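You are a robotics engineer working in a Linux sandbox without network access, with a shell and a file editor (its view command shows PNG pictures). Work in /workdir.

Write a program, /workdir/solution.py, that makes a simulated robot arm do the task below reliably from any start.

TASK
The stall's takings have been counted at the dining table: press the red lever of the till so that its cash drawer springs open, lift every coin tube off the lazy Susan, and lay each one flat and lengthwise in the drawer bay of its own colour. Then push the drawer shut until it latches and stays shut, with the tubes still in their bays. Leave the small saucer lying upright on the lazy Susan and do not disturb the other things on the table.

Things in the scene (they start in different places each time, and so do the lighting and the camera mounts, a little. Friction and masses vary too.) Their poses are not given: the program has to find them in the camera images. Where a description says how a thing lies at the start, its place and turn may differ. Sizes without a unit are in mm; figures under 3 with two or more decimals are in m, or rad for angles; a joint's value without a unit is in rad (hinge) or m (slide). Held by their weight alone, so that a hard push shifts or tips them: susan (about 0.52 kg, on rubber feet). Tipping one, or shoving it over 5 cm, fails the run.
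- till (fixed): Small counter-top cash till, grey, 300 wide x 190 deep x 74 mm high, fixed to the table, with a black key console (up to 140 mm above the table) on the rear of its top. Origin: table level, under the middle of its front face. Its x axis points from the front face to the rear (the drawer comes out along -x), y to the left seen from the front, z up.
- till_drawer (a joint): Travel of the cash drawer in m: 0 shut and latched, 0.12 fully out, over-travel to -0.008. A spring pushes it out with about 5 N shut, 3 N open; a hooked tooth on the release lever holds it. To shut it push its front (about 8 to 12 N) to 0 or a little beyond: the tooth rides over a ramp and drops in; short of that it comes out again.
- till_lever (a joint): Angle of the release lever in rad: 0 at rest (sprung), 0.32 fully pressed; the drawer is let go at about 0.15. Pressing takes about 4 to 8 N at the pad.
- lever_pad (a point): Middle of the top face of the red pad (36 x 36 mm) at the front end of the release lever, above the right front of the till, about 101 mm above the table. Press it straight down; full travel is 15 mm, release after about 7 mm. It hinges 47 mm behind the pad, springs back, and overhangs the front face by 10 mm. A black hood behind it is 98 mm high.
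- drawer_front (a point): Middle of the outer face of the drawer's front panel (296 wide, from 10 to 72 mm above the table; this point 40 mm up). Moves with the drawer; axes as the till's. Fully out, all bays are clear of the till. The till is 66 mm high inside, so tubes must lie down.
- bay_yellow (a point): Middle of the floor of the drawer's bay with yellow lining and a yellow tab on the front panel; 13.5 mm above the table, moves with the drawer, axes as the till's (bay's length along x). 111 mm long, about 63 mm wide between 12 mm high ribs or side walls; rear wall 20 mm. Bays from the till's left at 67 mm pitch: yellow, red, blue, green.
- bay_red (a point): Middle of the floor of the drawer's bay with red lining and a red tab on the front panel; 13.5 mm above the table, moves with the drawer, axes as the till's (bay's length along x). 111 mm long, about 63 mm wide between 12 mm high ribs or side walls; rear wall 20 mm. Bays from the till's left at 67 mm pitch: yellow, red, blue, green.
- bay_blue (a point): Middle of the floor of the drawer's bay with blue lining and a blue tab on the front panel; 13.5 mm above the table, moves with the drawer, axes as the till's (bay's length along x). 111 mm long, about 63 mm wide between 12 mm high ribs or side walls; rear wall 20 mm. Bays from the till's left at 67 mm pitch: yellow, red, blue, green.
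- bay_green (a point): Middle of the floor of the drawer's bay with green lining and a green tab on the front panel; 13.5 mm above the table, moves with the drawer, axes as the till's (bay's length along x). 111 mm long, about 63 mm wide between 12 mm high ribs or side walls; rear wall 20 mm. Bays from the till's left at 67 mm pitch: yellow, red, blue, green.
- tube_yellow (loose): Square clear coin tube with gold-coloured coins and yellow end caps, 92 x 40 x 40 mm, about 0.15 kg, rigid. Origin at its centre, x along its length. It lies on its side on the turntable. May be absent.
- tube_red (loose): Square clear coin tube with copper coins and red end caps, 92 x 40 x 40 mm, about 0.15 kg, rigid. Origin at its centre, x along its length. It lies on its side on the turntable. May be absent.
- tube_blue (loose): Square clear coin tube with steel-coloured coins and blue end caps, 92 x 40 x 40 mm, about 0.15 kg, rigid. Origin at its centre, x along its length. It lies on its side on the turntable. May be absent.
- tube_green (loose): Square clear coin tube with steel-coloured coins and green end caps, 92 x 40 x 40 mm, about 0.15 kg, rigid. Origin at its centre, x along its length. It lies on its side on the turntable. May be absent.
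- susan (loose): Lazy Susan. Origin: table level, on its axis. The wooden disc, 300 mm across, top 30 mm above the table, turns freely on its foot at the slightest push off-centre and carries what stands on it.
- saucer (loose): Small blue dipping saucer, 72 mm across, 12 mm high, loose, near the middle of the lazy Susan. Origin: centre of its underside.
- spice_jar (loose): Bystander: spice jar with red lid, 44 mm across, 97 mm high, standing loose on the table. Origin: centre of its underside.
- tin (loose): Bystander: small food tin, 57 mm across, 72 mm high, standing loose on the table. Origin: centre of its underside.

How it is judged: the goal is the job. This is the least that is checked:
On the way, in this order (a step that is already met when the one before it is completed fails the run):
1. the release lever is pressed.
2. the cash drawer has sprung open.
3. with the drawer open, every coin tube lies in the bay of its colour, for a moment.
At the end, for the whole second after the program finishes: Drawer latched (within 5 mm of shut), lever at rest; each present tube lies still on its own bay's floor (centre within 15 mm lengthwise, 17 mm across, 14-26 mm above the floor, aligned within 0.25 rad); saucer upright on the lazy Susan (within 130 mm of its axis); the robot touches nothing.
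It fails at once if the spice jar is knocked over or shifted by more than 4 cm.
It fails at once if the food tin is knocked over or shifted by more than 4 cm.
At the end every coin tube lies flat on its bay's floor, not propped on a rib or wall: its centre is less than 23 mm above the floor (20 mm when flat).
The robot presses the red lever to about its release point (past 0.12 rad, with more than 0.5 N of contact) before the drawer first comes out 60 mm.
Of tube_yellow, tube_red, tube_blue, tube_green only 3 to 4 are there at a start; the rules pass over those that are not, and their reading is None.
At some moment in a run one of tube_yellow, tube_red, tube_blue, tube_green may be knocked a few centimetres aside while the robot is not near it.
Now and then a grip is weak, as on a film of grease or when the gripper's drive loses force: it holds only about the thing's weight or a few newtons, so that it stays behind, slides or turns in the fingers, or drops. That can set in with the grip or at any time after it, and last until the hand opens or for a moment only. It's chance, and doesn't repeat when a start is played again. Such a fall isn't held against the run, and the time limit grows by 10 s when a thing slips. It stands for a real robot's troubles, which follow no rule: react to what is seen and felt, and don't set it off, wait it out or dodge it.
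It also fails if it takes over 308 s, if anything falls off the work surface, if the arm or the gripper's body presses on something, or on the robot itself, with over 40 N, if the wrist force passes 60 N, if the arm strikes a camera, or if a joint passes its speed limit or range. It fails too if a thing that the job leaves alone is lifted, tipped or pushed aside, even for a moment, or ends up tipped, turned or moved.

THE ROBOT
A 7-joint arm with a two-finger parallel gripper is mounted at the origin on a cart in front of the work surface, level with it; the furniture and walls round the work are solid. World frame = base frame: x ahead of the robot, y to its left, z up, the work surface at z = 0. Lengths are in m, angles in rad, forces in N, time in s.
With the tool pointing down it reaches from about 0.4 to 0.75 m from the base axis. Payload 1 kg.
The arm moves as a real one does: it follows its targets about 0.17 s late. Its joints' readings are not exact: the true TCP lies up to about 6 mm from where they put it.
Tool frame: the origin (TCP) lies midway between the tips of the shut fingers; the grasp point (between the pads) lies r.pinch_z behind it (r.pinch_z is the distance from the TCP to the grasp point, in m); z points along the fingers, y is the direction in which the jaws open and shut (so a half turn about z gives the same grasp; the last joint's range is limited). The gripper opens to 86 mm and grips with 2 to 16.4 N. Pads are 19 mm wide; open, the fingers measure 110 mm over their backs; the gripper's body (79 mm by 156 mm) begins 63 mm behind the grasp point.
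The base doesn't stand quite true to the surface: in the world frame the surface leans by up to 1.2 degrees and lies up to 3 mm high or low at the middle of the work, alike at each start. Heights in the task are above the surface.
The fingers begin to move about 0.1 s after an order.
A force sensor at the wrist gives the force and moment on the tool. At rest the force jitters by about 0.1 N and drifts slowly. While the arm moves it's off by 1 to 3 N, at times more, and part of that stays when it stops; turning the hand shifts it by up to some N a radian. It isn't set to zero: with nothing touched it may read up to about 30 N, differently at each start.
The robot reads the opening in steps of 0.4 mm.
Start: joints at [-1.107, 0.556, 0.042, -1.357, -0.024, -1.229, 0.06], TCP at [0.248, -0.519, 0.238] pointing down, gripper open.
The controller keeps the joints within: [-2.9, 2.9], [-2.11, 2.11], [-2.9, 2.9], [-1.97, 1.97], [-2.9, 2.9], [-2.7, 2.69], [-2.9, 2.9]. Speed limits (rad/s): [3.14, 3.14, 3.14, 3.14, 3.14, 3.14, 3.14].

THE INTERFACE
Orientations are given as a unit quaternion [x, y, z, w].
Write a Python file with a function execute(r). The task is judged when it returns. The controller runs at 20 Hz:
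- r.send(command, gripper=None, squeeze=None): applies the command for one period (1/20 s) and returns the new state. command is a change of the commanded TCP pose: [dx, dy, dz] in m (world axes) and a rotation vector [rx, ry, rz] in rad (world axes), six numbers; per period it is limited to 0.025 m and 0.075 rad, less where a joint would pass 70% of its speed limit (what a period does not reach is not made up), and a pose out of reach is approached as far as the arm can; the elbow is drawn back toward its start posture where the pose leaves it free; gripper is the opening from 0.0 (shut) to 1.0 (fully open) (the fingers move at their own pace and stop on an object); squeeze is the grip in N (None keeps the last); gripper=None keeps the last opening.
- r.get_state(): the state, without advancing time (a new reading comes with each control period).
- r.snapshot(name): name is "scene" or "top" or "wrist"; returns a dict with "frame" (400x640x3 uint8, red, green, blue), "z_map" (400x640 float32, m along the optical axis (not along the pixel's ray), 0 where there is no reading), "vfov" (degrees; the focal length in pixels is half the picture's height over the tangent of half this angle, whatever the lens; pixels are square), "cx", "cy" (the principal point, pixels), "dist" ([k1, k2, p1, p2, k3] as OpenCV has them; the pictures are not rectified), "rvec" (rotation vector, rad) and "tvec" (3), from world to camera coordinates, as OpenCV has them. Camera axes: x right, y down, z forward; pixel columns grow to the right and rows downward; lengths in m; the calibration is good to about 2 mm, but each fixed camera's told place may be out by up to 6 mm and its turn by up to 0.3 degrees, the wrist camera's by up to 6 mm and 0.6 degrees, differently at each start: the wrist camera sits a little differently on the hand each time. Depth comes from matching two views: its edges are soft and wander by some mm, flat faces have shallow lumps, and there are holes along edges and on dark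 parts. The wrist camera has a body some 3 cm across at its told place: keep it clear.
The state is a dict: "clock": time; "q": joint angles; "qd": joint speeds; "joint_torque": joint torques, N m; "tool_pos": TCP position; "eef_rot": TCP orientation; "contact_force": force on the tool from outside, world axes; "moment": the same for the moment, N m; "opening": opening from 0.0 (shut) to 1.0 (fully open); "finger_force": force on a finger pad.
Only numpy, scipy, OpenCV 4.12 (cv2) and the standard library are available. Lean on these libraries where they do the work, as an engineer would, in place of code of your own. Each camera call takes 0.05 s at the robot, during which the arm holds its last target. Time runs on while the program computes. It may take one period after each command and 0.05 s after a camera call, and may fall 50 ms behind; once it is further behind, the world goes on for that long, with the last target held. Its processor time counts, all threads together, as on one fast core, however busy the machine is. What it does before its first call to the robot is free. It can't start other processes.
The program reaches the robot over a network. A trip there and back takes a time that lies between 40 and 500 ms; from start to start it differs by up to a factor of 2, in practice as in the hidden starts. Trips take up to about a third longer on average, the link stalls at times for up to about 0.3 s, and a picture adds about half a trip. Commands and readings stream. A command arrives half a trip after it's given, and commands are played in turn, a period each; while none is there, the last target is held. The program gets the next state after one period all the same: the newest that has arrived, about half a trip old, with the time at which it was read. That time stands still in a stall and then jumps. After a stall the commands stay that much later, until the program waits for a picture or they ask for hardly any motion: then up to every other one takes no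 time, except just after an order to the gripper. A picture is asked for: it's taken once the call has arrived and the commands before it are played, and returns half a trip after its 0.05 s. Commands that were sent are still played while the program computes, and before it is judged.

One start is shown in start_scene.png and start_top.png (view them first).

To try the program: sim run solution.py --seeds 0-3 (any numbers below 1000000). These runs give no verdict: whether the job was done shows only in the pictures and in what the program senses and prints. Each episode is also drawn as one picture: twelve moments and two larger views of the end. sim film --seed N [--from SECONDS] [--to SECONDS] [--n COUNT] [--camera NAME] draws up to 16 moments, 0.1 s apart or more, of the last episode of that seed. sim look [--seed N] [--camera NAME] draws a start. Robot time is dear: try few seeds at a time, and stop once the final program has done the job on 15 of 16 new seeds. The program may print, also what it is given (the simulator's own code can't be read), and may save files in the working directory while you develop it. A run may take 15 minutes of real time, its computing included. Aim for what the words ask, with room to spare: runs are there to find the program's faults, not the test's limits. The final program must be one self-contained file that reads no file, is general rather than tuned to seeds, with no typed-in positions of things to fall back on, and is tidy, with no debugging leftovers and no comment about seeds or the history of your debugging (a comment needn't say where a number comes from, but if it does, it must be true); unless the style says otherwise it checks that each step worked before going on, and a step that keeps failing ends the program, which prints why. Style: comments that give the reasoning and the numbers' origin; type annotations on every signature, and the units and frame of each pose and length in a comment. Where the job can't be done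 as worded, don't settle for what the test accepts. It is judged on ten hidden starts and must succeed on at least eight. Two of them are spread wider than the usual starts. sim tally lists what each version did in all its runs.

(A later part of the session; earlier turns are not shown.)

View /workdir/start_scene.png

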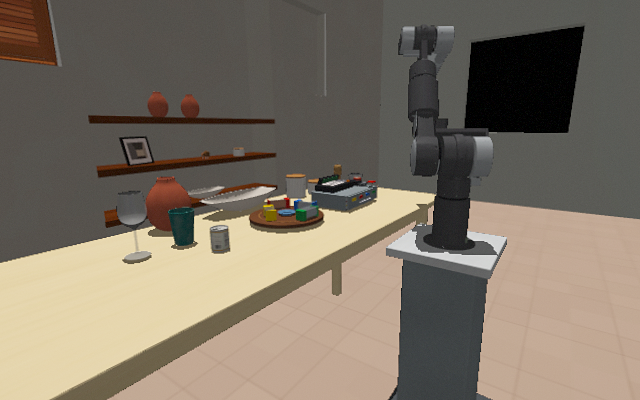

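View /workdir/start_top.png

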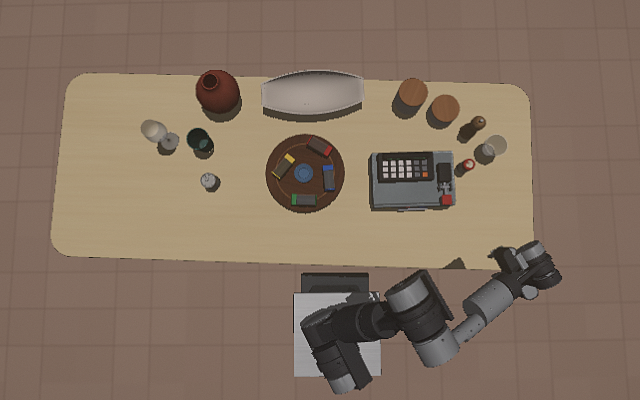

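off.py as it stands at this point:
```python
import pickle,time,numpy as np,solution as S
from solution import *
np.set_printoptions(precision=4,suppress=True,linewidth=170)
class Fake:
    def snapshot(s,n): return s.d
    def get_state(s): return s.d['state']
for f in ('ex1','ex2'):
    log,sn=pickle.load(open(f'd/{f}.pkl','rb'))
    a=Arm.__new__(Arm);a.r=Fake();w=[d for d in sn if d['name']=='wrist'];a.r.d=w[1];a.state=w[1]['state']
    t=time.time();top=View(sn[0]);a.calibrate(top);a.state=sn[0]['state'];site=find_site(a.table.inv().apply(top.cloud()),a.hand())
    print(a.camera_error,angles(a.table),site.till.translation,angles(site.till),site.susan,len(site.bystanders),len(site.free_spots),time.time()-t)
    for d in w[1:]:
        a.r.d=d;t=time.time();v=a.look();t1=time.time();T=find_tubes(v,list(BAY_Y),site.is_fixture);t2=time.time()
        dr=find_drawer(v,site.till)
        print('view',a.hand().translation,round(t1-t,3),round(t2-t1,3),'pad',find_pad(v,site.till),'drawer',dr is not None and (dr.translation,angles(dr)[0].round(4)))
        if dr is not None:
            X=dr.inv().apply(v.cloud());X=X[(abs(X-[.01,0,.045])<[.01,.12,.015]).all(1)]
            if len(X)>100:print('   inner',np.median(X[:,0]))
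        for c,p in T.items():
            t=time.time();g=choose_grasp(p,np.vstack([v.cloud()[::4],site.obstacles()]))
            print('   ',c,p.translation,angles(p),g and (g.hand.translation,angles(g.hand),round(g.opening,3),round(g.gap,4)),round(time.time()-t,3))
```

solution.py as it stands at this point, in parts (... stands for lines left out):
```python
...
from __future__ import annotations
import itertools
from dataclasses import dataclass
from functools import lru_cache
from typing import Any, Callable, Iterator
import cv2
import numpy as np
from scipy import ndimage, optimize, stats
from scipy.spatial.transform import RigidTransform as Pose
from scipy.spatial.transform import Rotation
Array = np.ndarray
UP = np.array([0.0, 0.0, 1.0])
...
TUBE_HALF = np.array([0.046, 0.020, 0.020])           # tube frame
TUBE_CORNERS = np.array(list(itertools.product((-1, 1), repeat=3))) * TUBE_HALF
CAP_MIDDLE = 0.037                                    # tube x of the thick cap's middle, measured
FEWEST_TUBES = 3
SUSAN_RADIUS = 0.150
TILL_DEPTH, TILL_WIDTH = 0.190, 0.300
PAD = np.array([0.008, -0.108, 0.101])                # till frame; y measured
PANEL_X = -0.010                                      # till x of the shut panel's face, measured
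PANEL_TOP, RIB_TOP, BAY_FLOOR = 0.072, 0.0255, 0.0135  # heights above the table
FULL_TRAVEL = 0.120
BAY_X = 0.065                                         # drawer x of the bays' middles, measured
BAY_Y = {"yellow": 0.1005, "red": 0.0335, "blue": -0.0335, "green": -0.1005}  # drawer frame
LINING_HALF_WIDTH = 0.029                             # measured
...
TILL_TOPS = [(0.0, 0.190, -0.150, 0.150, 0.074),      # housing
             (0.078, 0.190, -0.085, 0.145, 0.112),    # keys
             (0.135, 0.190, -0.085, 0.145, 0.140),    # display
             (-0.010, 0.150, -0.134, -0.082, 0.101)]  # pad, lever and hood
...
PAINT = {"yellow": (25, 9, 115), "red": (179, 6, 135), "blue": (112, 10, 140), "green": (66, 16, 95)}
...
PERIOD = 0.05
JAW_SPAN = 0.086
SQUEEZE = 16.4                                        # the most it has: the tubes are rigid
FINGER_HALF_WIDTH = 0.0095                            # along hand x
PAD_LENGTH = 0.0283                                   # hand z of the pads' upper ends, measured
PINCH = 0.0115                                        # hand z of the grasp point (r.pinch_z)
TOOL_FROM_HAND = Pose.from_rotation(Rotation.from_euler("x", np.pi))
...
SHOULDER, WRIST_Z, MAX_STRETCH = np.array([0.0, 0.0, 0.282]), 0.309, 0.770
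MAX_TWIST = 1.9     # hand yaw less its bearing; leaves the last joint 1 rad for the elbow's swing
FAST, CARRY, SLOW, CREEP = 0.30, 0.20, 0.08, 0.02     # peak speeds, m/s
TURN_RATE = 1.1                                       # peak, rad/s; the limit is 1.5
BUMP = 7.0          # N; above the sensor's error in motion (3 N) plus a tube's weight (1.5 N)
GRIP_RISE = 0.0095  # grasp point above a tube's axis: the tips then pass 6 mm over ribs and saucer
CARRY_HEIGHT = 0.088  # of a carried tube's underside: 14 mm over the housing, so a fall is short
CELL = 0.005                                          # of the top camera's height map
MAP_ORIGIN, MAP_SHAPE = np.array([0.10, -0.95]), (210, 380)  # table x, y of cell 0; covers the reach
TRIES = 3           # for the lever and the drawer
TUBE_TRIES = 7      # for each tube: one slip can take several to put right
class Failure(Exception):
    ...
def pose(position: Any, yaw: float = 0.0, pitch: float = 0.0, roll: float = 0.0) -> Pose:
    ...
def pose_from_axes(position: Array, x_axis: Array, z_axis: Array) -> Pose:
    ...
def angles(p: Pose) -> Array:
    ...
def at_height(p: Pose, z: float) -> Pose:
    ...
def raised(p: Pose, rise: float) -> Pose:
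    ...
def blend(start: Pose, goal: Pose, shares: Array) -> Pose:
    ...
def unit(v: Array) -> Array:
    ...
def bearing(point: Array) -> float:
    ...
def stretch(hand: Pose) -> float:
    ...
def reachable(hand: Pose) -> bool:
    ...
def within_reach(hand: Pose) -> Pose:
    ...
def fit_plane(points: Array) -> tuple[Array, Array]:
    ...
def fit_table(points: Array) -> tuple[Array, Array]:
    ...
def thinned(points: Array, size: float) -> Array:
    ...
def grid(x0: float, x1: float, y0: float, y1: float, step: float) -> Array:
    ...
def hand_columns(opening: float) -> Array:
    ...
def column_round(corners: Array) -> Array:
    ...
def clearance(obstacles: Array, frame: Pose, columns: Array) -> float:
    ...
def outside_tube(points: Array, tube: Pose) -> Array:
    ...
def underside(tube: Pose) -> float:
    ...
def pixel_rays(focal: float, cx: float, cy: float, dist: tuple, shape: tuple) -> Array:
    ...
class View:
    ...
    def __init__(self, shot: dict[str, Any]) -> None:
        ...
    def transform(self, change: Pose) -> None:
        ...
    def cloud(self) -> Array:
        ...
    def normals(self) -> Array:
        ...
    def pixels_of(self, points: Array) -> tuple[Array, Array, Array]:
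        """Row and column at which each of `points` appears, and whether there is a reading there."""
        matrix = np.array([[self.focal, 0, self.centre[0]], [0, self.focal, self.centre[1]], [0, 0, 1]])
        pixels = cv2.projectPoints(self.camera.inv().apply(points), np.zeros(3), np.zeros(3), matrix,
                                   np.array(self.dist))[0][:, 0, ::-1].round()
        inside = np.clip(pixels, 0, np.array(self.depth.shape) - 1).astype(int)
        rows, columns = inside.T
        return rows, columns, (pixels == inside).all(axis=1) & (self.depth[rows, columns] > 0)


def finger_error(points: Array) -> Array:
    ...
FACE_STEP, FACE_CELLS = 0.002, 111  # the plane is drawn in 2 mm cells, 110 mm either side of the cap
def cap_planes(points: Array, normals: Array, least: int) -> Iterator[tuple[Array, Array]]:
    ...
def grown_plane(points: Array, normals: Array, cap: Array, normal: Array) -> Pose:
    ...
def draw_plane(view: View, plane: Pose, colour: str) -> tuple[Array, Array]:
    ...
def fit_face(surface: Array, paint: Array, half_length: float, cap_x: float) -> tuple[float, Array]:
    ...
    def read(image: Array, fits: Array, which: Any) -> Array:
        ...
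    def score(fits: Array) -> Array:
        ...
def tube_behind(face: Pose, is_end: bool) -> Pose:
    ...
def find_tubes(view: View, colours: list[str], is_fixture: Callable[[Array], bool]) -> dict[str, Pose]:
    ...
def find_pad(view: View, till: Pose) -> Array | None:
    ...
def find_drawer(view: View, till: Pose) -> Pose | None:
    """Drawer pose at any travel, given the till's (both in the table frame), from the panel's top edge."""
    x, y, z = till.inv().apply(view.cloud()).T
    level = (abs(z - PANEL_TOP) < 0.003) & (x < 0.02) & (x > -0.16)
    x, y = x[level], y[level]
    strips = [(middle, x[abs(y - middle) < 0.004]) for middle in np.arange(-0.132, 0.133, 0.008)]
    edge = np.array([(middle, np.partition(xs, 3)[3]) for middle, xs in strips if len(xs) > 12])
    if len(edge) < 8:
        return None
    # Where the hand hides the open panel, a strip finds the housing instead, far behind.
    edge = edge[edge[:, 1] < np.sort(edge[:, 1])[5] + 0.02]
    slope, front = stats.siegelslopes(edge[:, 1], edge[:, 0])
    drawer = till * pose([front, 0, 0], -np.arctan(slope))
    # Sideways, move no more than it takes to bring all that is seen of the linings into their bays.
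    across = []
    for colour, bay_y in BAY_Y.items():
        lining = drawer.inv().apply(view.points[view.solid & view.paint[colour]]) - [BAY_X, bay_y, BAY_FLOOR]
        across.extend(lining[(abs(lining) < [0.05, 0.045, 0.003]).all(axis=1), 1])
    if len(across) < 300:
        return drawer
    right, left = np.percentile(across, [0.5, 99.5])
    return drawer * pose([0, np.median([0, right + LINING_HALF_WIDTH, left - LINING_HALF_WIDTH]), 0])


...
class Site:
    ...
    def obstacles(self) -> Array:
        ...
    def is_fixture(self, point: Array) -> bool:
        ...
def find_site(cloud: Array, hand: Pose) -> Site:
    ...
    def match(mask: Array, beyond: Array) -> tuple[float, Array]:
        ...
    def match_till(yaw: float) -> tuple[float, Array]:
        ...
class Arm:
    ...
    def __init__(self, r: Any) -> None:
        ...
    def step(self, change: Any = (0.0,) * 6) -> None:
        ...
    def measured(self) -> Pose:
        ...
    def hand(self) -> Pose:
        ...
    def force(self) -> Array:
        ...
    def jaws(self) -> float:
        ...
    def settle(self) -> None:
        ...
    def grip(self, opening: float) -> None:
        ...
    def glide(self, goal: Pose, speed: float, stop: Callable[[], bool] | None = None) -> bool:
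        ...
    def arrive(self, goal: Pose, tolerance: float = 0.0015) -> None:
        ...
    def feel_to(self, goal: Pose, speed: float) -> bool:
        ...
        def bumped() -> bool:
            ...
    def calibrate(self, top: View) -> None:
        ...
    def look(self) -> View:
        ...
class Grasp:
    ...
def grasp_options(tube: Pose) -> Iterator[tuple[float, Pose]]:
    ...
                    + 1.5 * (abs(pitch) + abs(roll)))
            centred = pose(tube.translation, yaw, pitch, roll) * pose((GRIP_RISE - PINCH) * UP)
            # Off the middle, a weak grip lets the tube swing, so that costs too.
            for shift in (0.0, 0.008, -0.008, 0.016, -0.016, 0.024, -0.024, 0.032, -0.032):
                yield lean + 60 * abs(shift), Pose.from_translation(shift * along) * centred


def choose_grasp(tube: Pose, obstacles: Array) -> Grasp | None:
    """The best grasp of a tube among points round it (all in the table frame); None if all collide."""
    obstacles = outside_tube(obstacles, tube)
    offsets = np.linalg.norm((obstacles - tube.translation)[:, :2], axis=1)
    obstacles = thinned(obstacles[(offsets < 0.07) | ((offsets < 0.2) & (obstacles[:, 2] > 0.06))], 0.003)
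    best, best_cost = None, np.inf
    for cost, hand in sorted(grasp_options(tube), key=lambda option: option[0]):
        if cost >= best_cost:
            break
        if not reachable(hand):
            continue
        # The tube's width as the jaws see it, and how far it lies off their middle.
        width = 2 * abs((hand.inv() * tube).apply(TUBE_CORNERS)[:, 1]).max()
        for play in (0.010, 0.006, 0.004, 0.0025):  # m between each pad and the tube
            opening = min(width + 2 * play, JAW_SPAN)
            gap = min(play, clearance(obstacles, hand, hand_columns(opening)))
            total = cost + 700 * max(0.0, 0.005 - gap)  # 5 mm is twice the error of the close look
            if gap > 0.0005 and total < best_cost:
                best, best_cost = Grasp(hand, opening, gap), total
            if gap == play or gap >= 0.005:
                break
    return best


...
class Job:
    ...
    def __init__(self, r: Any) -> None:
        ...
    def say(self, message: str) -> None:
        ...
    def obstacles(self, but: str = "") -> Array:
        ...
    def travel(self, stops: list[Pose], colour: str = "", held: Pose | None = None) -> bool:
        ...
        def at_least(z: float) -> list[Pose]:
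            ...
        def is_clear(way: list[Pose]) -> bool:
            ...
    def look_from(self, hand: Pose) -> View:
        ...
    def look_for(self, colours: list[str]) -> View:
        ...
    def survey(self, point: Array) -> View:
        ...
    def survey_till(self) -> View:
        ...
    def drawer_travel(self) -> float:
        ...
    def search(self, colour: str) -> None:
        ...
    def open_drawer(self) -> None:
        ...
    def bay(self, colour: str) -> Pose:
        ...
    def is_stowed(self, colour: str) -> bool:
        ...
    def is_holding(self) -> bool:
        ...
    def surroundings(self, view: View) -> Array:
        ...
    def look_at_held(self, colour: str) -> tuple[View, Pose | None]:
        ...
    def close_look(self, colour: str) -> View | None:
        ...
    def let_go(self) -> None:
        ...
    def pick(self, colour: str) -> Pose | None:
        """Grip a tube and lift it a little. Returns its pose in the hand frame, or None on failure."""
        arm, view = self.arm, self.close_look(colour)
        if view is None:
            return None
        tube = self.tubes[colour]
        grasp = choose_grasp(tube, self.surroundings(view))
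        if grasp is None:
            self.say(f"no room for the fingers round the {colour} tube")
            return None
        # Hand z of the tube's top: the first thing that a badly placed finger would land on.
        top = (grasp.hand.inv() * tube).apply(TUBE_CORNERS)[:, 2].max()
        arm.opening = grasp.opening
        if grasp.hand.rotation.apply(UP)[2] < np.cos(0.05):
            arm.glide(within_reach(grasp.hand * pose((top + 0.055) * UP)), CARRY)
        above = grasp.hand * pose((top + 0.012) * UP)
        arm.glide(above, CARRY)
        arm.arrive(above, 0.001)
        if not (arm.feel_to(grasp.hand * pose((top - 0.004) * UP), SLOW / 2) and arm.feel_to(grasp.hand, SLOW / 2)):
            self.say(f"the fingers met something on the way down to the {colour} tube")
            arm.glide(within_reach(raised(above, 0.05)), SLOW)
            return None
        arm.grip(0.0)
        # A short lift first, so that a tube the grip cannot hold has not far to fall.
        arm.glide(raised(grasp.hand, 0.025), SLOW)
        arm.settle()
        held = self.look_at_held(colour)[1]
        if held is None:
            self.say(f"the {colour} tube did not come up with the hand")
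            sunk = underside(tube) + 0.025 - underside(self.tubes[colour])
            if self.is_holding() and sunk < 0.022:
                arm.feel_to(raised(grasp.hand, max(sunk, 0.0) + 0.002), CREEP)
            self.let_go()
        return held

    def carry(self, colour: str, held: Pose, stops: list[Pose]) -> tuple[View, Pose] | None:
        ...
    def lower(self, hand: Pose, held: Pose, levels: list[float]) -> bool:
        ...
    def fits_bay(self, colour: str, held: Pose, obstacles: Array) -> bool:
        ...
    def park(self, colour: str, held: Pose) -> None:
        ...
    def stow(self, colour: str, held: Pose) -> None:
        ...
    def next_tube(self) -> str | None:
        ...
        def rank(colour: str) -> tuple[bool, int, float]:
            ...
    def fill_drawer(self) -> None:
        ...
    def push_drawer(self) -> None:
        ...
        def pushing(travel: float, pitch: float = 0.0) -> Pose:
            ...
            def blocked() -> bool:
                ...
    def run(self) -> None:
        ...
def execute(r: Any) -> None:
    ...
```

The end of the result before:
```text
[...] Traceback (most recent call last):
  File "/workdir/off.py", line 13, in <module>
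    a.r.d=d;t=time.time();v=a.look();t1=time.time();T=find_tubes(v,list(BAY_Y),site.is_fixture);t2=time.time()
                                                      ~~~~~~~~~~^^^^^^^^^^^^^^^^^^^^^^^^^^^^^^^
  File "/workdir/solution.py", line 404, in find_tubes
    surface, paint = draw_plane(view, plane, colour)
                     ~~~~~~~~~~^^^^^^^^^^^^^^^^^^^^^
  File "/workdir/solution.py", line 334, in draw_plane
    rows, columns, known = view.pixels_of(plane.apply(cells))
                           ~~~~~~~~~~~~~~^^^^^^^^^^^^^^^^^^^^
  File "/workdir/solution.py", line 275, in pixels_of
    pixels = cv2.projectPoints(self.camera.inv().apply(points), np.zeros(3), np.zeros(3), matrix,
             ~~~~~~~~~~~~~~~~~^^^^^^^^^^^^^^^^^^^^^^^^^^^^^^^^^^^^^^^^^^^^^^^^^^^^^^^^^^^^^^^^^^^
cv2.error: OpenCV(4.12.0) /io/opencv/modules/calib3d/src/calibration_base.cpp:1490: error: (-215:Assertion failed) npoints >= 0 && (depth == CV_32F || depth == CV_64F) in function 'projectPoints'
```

```bash
cd /workdir; python3 - <<'E'
s=open('solution.py').read()
s=s.replace("""        pixels = cv2.projectPoints(self.camera.inv().apply(points), np.zeros(3), np.zeros(3), matrix,
                                   np.array(self.dist))[0][:, 0, ::-1].round()
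""","""        ahead = np.ascontiguousarray(self.camera.inv().apply(points))[:, None]
        pixels = cv2.projectPoints(ahead, np.zeros(3), np.zeros(3), matrix, np.array(self.dist))[0]
        pixels = pixels[:, 0, ::-1].round()
""")
open('solution.py','w').write(s)
E
python3 off.py
```

```text
[-0.0026 -0.0023  0.0026] [-0.     -0.0056  0.0022] [0.4514 0.2906 0.    ] [-0.1745  0.      0.    ] [ 0.63 -0.09  0.  ] 3010 632 0.49192118644714355
view [ 0.4821 -0.2531  0.2834] 0.016 0.074 pad None drawer False
    yellow [ 0.5706 -0.033   0.0497] [ 0.822  -0.01    0.0083] (array([ 0.5706, -0.033 ,  0.0477]), array([ 0.8221, -0.01  ,  0.0083]), np.float64(0.06), 0.01) 0.046
    red [ 0.5435 -0.1537  0.0498] [ 2.4912 -0.0073  0.0105] (array([ 0.5497, -0.1584,  0.0477]), array([-0.6504,  0.12  , -0.0105]), np.float64(0.06), 0.0051) 0.107
view [ 0.48   -0.2525  0.2022] 0.015 0.066 pad None drawer False
    yellow [ 0.5707 -0.0331  0.0497] [ 0.8202 -0.0051  0.0001] (array([ 0.5707, -0.0331,  0.0477]), array([ 0.8202, -0.0051,  0.0001]), np.float64(0.06), 0.01) 0.052
    red [ 0.5434 -0.154   0.0497] [ 2.4899 -0.0085  0.0088] (array([ 0.543 , -0.1538,  0.0478]), array([-0.6516,  0.25  , -0.0088]), np.float64(0.06), 0.0095) 0.139
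view [0.5518 0.1168 0.2523] 0.019 0.101 pad [0.4412 0.1685 0.1014] drawer (array([0.4471, 0.2914, 0.    ]), np.float64(-0.1774))
    yellow [ 0.5708 -0.0283  0.0498] [ 0.8106 -0.0053  0.0078] (array([ 0.5708, -0.0282,  0.0478]), array([ 0.8106, -0.0053,  0.0078]), np.float64(0.06), 0.01) 0.05
    red [ 0.5443 -0.1486  0.0497] [ 2.4856 -0.0082  0.0057] (array([ 0.5442, -0.1486,  0.0477]), array([-0.6559,  0.0082, -0.0057]), np.float64(0.06), 0.01) 0.045
    blue [ 0.6997 -0.0391  0.0497] [ 0.333  -0.0076  0.0016] (array([ 0.6997, -0.0391,  0.0477]), array([ 0.333 , -0.0076,  0.0016]), np.float64(0.06), 0.01) 0.05
view [0.5507 0.1165 0.152 ] 0.016 0.086 pad [0.4423 0.1752 0.1014] drawer (array([0.4467, 0.2915, 0.    ]), np.float64(-0.1753))
    yellow [ 0.5716 -0.028   0.0498] [ 0.8189 -0.0049  0.0066] (array([ 0.5716, -0.028 ,  0.0478]), array([ 0.819 , -0.0049,  0.0066]), np.float64(0.06), 0.01) 0.051
view [0.5519 0.1169 0.2529] 0.016 0.102 pad [0.442  0.1765 0.1015] drawer (array([0.4461, 0.2916, 0.    ]), np.float64(-0.1789))
    yellow [ 0.5709 -0.0278  0.0498] [ 0.8115 -0.0038 -0.0019] (array([ 0.571 , -0.0278,  0.0478]), array([ 0.8115, -0.0038, -0.0019]), np.float64(0.06), 0.01) 0.05
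    red [ 0.5449 -0.1484  0.0498] [ 2.4752 -0.0046  0.0044] (array([ 0.5449, -0.1484,  0.0478]), array([-0.6664,  0.0046, -0.0044]), np.float64(0.06), 0.01) 0.044
    blue [ 0.6992 -0.0383  0.0497] [ 0.3233 -0.012   0.0005] (array([ 0.6992, -0.0383,  0.0477]), array([ 0.3233, -0.012 ,  0.0005]), np.float64(0.06), 0.01) 0.043
view [0.5518 0.1168 0.2522] 0.017 0.055 pad [0.4413 0.1753 0.1014] drawer (array([0.4476, 0.2913, 0.    ]), np.float64(-0.1813))
    yellow [ 0.5707 -0.0288  0.0497] [ 0.8044 -0.0051  0.0041] (array([ 0.5707, -0.0288,  0.0477]), array([ 0.8044, -0.0051,  0.0041]), np.float64(0.06), 0.01) 0.052
view [ 0.3816 -0.0032  0.204 ] 0.018 0.062 pad [0.4411 0.1746 0.1013] drawer (array([0.4446, 0.2918, 0.    ]), np.float64(-0.1718))
view [ 0.7443 -0.0215  0.2859] 0.019 0.105 pad None drawer (array([0.4563, 0.2898, 0.    ]), np.float64(-0.1175))
    yellow [ 0.573  -0.0299  0.0498] [ 0.8349 -0.0062  0.0048] (array([ 0.573 , -0.0298,  0.0478]), array([ 0.835 , -0.0062,  0.0048]), np.float64(0.06), 0.01) 0.052
    blue [ 0.7016 -0.0403  0.0499] [ 0.3235 -0.0061  0.0019] (array([ 0.7021, -0.0401,  0.048 ]), array([ 0.3235, -0.25  ,  0.0019]), np.float64(0.06), 0.01) 0.141
view [ 0.7442 -0.0207  0.2856] 0.016 0.102 pad [0.4428 0.1748 0.1009] drawer (array([0.449, 0.291, 0.   ]), np.float64(-0.176))
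    blue [ 0.7016 -0.0402  0.05  ] [ 0.3261 -0.0048  0.0063] (array([ 0.7021, -0.04  ,  0.048 ]), array([ 0.3261, -0.25  ,  0.0063]), np.float64(0.06), 0.0067) 0.137
[-0.0026 -0.0023  0.0027] [-0.     -0.005   0.0024] [0.4464 0.2906 0.    ] [-0.1745  0.      0.    ] [ 0.63 -0.09  0.  ] 3019 632 0.3887476921081543
view [0.4327 0.2978 0.2   ] 0.018 0.023 pad [0.4412 0.1785 0.1013] drawer (array([0.4447, 0.2909, 0.    ]), np.float64(-0.1759))
view [0.4422 0.1781 0.1196] 0.015 0.025 pad [0.4425 0.1773 0.1014] drawer (array([0.445 , 0.2909, 0.    ]), np.float64(-0.1816))
view [0.423  0.3    0.2003] 0.017 0.023 pad [0.4412 0.1783 0.1013] drawer (array([0.328 , 0.3099, 0.    ]), np.float64(-0.1819))
   inner 0.005991908926979761
view [0.403  0.3029 0.1306] 0.014 0.027 pad [0.4418 0.1788 0.1013] drawer (array([0.3286, 0.3098, 0.    ]), np.float64(-0.1812))
   inner 0.0056103838296357456
view [0.3047 0.3193 0.1312] 0.019 0.019 pad None drawer (array([0.3263, 0.3102, 0.    ]), np.float64(-0.178))
view [ 0.4725 -0.1195  0.15  ] 0.015 0.069 pad None drawer False
    yellow [ 0.5703 -0.0321  0.0497] [ 0.8182 -0.0067 -0.0028] (array([ 0.5703, -0.0321,  0.0477]), array([ 0.8182, -0.0067, -0.0028]), np.float64(0.06), 0.01) 0.05
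    red [ 0.544  -0.1518  0.0497] [ 2.4971 -0.0065  0.0064] (array([ 0.5438, -0.1516,  0.0478]), array([-0.6444,  0.12  , -0.0064]), np.float64(0.06), 0.0079) 0.071
view [ 0.4694 -0.1198  0.0308] 0.014 0.051 pad None drawer False
    red [ 0.5445 -0.1515  0.0498] [ 2.4886 -0.0049  0.0044] (array([ 0.5508, -0.1563,  0.0477]), array([-0.653 ,  0.0049, -0.0044]), np.float64(0.06), 0.0082) 0.052
```

```bash
cd /workdir; python3 - <<'E'
s=open('solution.py').read()
s=s.replace("""    x, y, z = till.inv().apply(view.cloud()).T
    level =""","""    x, y, z = till.inv().apply(view.points[view.depth > 0]).T  # with the outlines: the edge is one
    level =""")
open('solution.py','w').write(s)
E
python3 off.py | grep -E "drawer \(|inner"
cat > harness.txt <<'E'

# ---------------- dev harness ----------------
_execute = execute
def execute(r):
    import pickle, os, traceback, hashlib
    snaps=[];log=[]
    class W:
        pinch_z=r.pinch_z
        def send(s,c,gripper=None,squeeze=None):
            st=r.send(c,gripper=gripper,squeeze=squeeze);log.append((c,gripper,st));return st
        def get_state(s): return r.get_state()
        def snapshot(s,n):
            d=r.snapshot(n);e=dict(d);e['name']=n;e['state']=r.get_state();snaps.append(e);return d
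    J=[]
    oi=Job.__init__
    def init(self,r):
        J.append(self);oi(self,r);print('cam',(self.arm.camera_error*1000).round(1),'delay',round(self.arm.delay,2),'till',self.site.till.translation.round(3),angles(self.site.till)[0].round(2),'susan',self.site.susan.round(3))
    Job.__init__=init
    op=Job.push_drawer
    def push(self):
        for c in self.tubes:
            b=self.bay(c).inv()*self.tubes[c];a=angles(b);print('    in bay',c,(b.translation*1000).round(1),round((a[0]+1.571)%3.1416-1.571,3),a[1:].round(3))
        op(self)
    Job.push_drawer=push
    oc=choose_grasp
    def cg(t,o):
        g=oc(t,o)
        if g:
            rel=t.inv()*g.hand
            print('    grasp',t.translation.round(3),angles(t).round(2),'hand',angles(g.hand).round(2),'shift',round(rel.translation[0]*1000),'open',round(g.opening*1000),'gap',round(g.gap*1000,1),'stretch',round(stretch(g.hand),3))
        return g
    globals()['choose_grasp']=cg
    oh=Job.look_at_held
    def lh(self,c):
        v,h=oh(self,c);print('    held',h and ((h.translation*1000).round(1),angles(h)[1].round(3)),round(self.arm.jaws()*1000,1),round(self.arm.state['finger_force'],1));return v,h
    Job.look_at_held=lh
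    #INJECT
    try: _execute(W())
    except Exception: print(traceback.format_exc())
    tag=hashlib.md5(str(round(snaps[0]['vfov'],3)).encode()).hexdigest()[:5]
    print('log',tag)
    pickle.dump((log,snaps),open(f'd/{tag}.pkl','wb'))
E
cat solution.py harness.txt > dev.py; time sim run dev.py --seeds 0
```

```text
view [0.5518 0.1168 0.2523] 0.02 0.102 pad [0.4412 0.1685 0.1014] drawer (array([0.4455, 0.2917, 0.    ]), np.float64(-0.185))
view [0.5507 0.1165 0.152 ] 0.022 0.093 pad [0.4423 0.1752 0.1014] drawer (array([0.4453, 0.2917, 0.    ]), np.float64(-0.1781))
view [0.5519 0.1169 0.2529] 0.017 0.097 pad [0.442  0.1765 0.1015] drawer (array([0.4448, 0.2918, 0.    ]), np.float64(-0.1776))
view [0.5518 0.1168 0.2522] 0.016 0.052 pad [0.4413 0.1753 0.1014] drawer (array([0.4452, 0.2917, 0.    ]), np.float64(-0.1852))
view [ 0.3816 -0.0032  0.204 ] 0.016 0.061 pad [0.4411 0.1746 0.1013] drawer (array([0.4437, 0.292 , 0.    ]), np.float64(-0.1705))
view [ 0.7443 -0.0215  0.2859] 0.016 0.11 pad None drawer (array([0.4467, 0.2915, 0.    ]), np.float64(-0.1872))
view [ 0.7442 -0.0207  0.2856] 0.015 0.094 pad [0.4428 0.1748 0.1009] drawer (array([0.4478, 0.2913, 0.    ]), np.float64(-0.1704))
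view [0.4327 0.2978 0.2   ] 0.013 0.02 pad [0.4412 0.1785 0.1013] drawer (array([0.4435, 0.2911, 0.    ]), np.float64(-0.179))
view [0.4422 0.1781 0.1196] 0.016 0.021 pad [0.4425 0.1773 0.1014] drawer (array([0.4438, 0.2911, 0.    ]), np.float64(-0.1821))
view [0.423  0.3    0.2003] 0.016 0.019 pad [0.4412 0.1783 0.1013] drawer (array([0.3267, 0.3101, 0.    ]), np.float64(-0.1806))
   inner 0.0071983515356767724
view [0.403  0.3029 0.1306] 0.015 0.023 pad [0.4418 0.1788 0.1013] drawer (array([0.3277, 0.3099, 0.    ]), np.float64(-0.1804))
   inner 0.006505246465467518
view [0.3047 0.3193 0.1312] 0.014 0.015 pad None drawer (array([0.3254, 0.3103, 0.    ]), np.float64(-0.1771))
seed 0: ran (35.28 s, 1.0 s of it while the program computed)
  peaks (forces smoothed over 0.04 s; joint_speed as a share of its limit): {'wrist_N': 12.21, 'joint_speed': 0.38}
  printed:
    cam [-2.6 -2.5  2.6] delay 0.27 till [0.451 0.291 0.   ] -0.17 susan [ 0.63 -0.09  0.  ]
       9.4 s  tubes on the lazy Susan: yellow, red, blue
      22.8 s  pressed the lever: the drawer is 118 mm out
        grasp [ 0.571 -0.029  0.05 ] [ 0.82 -0.01  0.01] hand [ 0.82 -0.01  0.01] shift 0 open 60 gap 10.0 stretch 0.578
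    Traceback (most recent call last):
      File "/workdir/dev.py", line 1154, in execute
        try: _execute(W())
             ~~~~~~~~^^^^^
      File "/workdir/dev.py", line 1113, in execute
        Job(r).run()
        ~~~~~~~~~~^^
      File "/workdir/dev.py", line 1101, in run
        self.fill_drawer()
        ~~~~~~~~~~~~~~~~^^
      File "/workdir/dev.py", line 1051, in fill_drawer
        held = self.pick(colour)
      File "/workdir/dev.py", line 921, in pick
        held = self.look_at_held(colour)[1]
               ~~~~~~~~~~~~~~~~~^^^^^^^^
      File "/workdir/dev.py", line 1151, in lh
        v,h=oh(self,c);print('    held',h and ((h.translation*1000).round(1),angles(h)[1].round(3)),round(self.arm.jaws()*1000,1),round(self.arm.state['finger_force'],1));return v,h
                                        ^^^^^^^^^^^^^^^^^^^^^^^^^^^^^^^^^^^^^^^^^^^^^^^^^^^^^^^^^^^
      File "scipy/spatial/transform/_rigid_transform.pyx", line 1360, in scipy.spatial.transform._rigid_transform.RigidTransform.__len__
    TypeError: Single transform has no len().
    
    log d2d53
seed 0 drawn, picture: /workdir/pics/film_4_0.png
1 run

real	0m43.478s
user	0m0.035s
sys	0m0.003s
```

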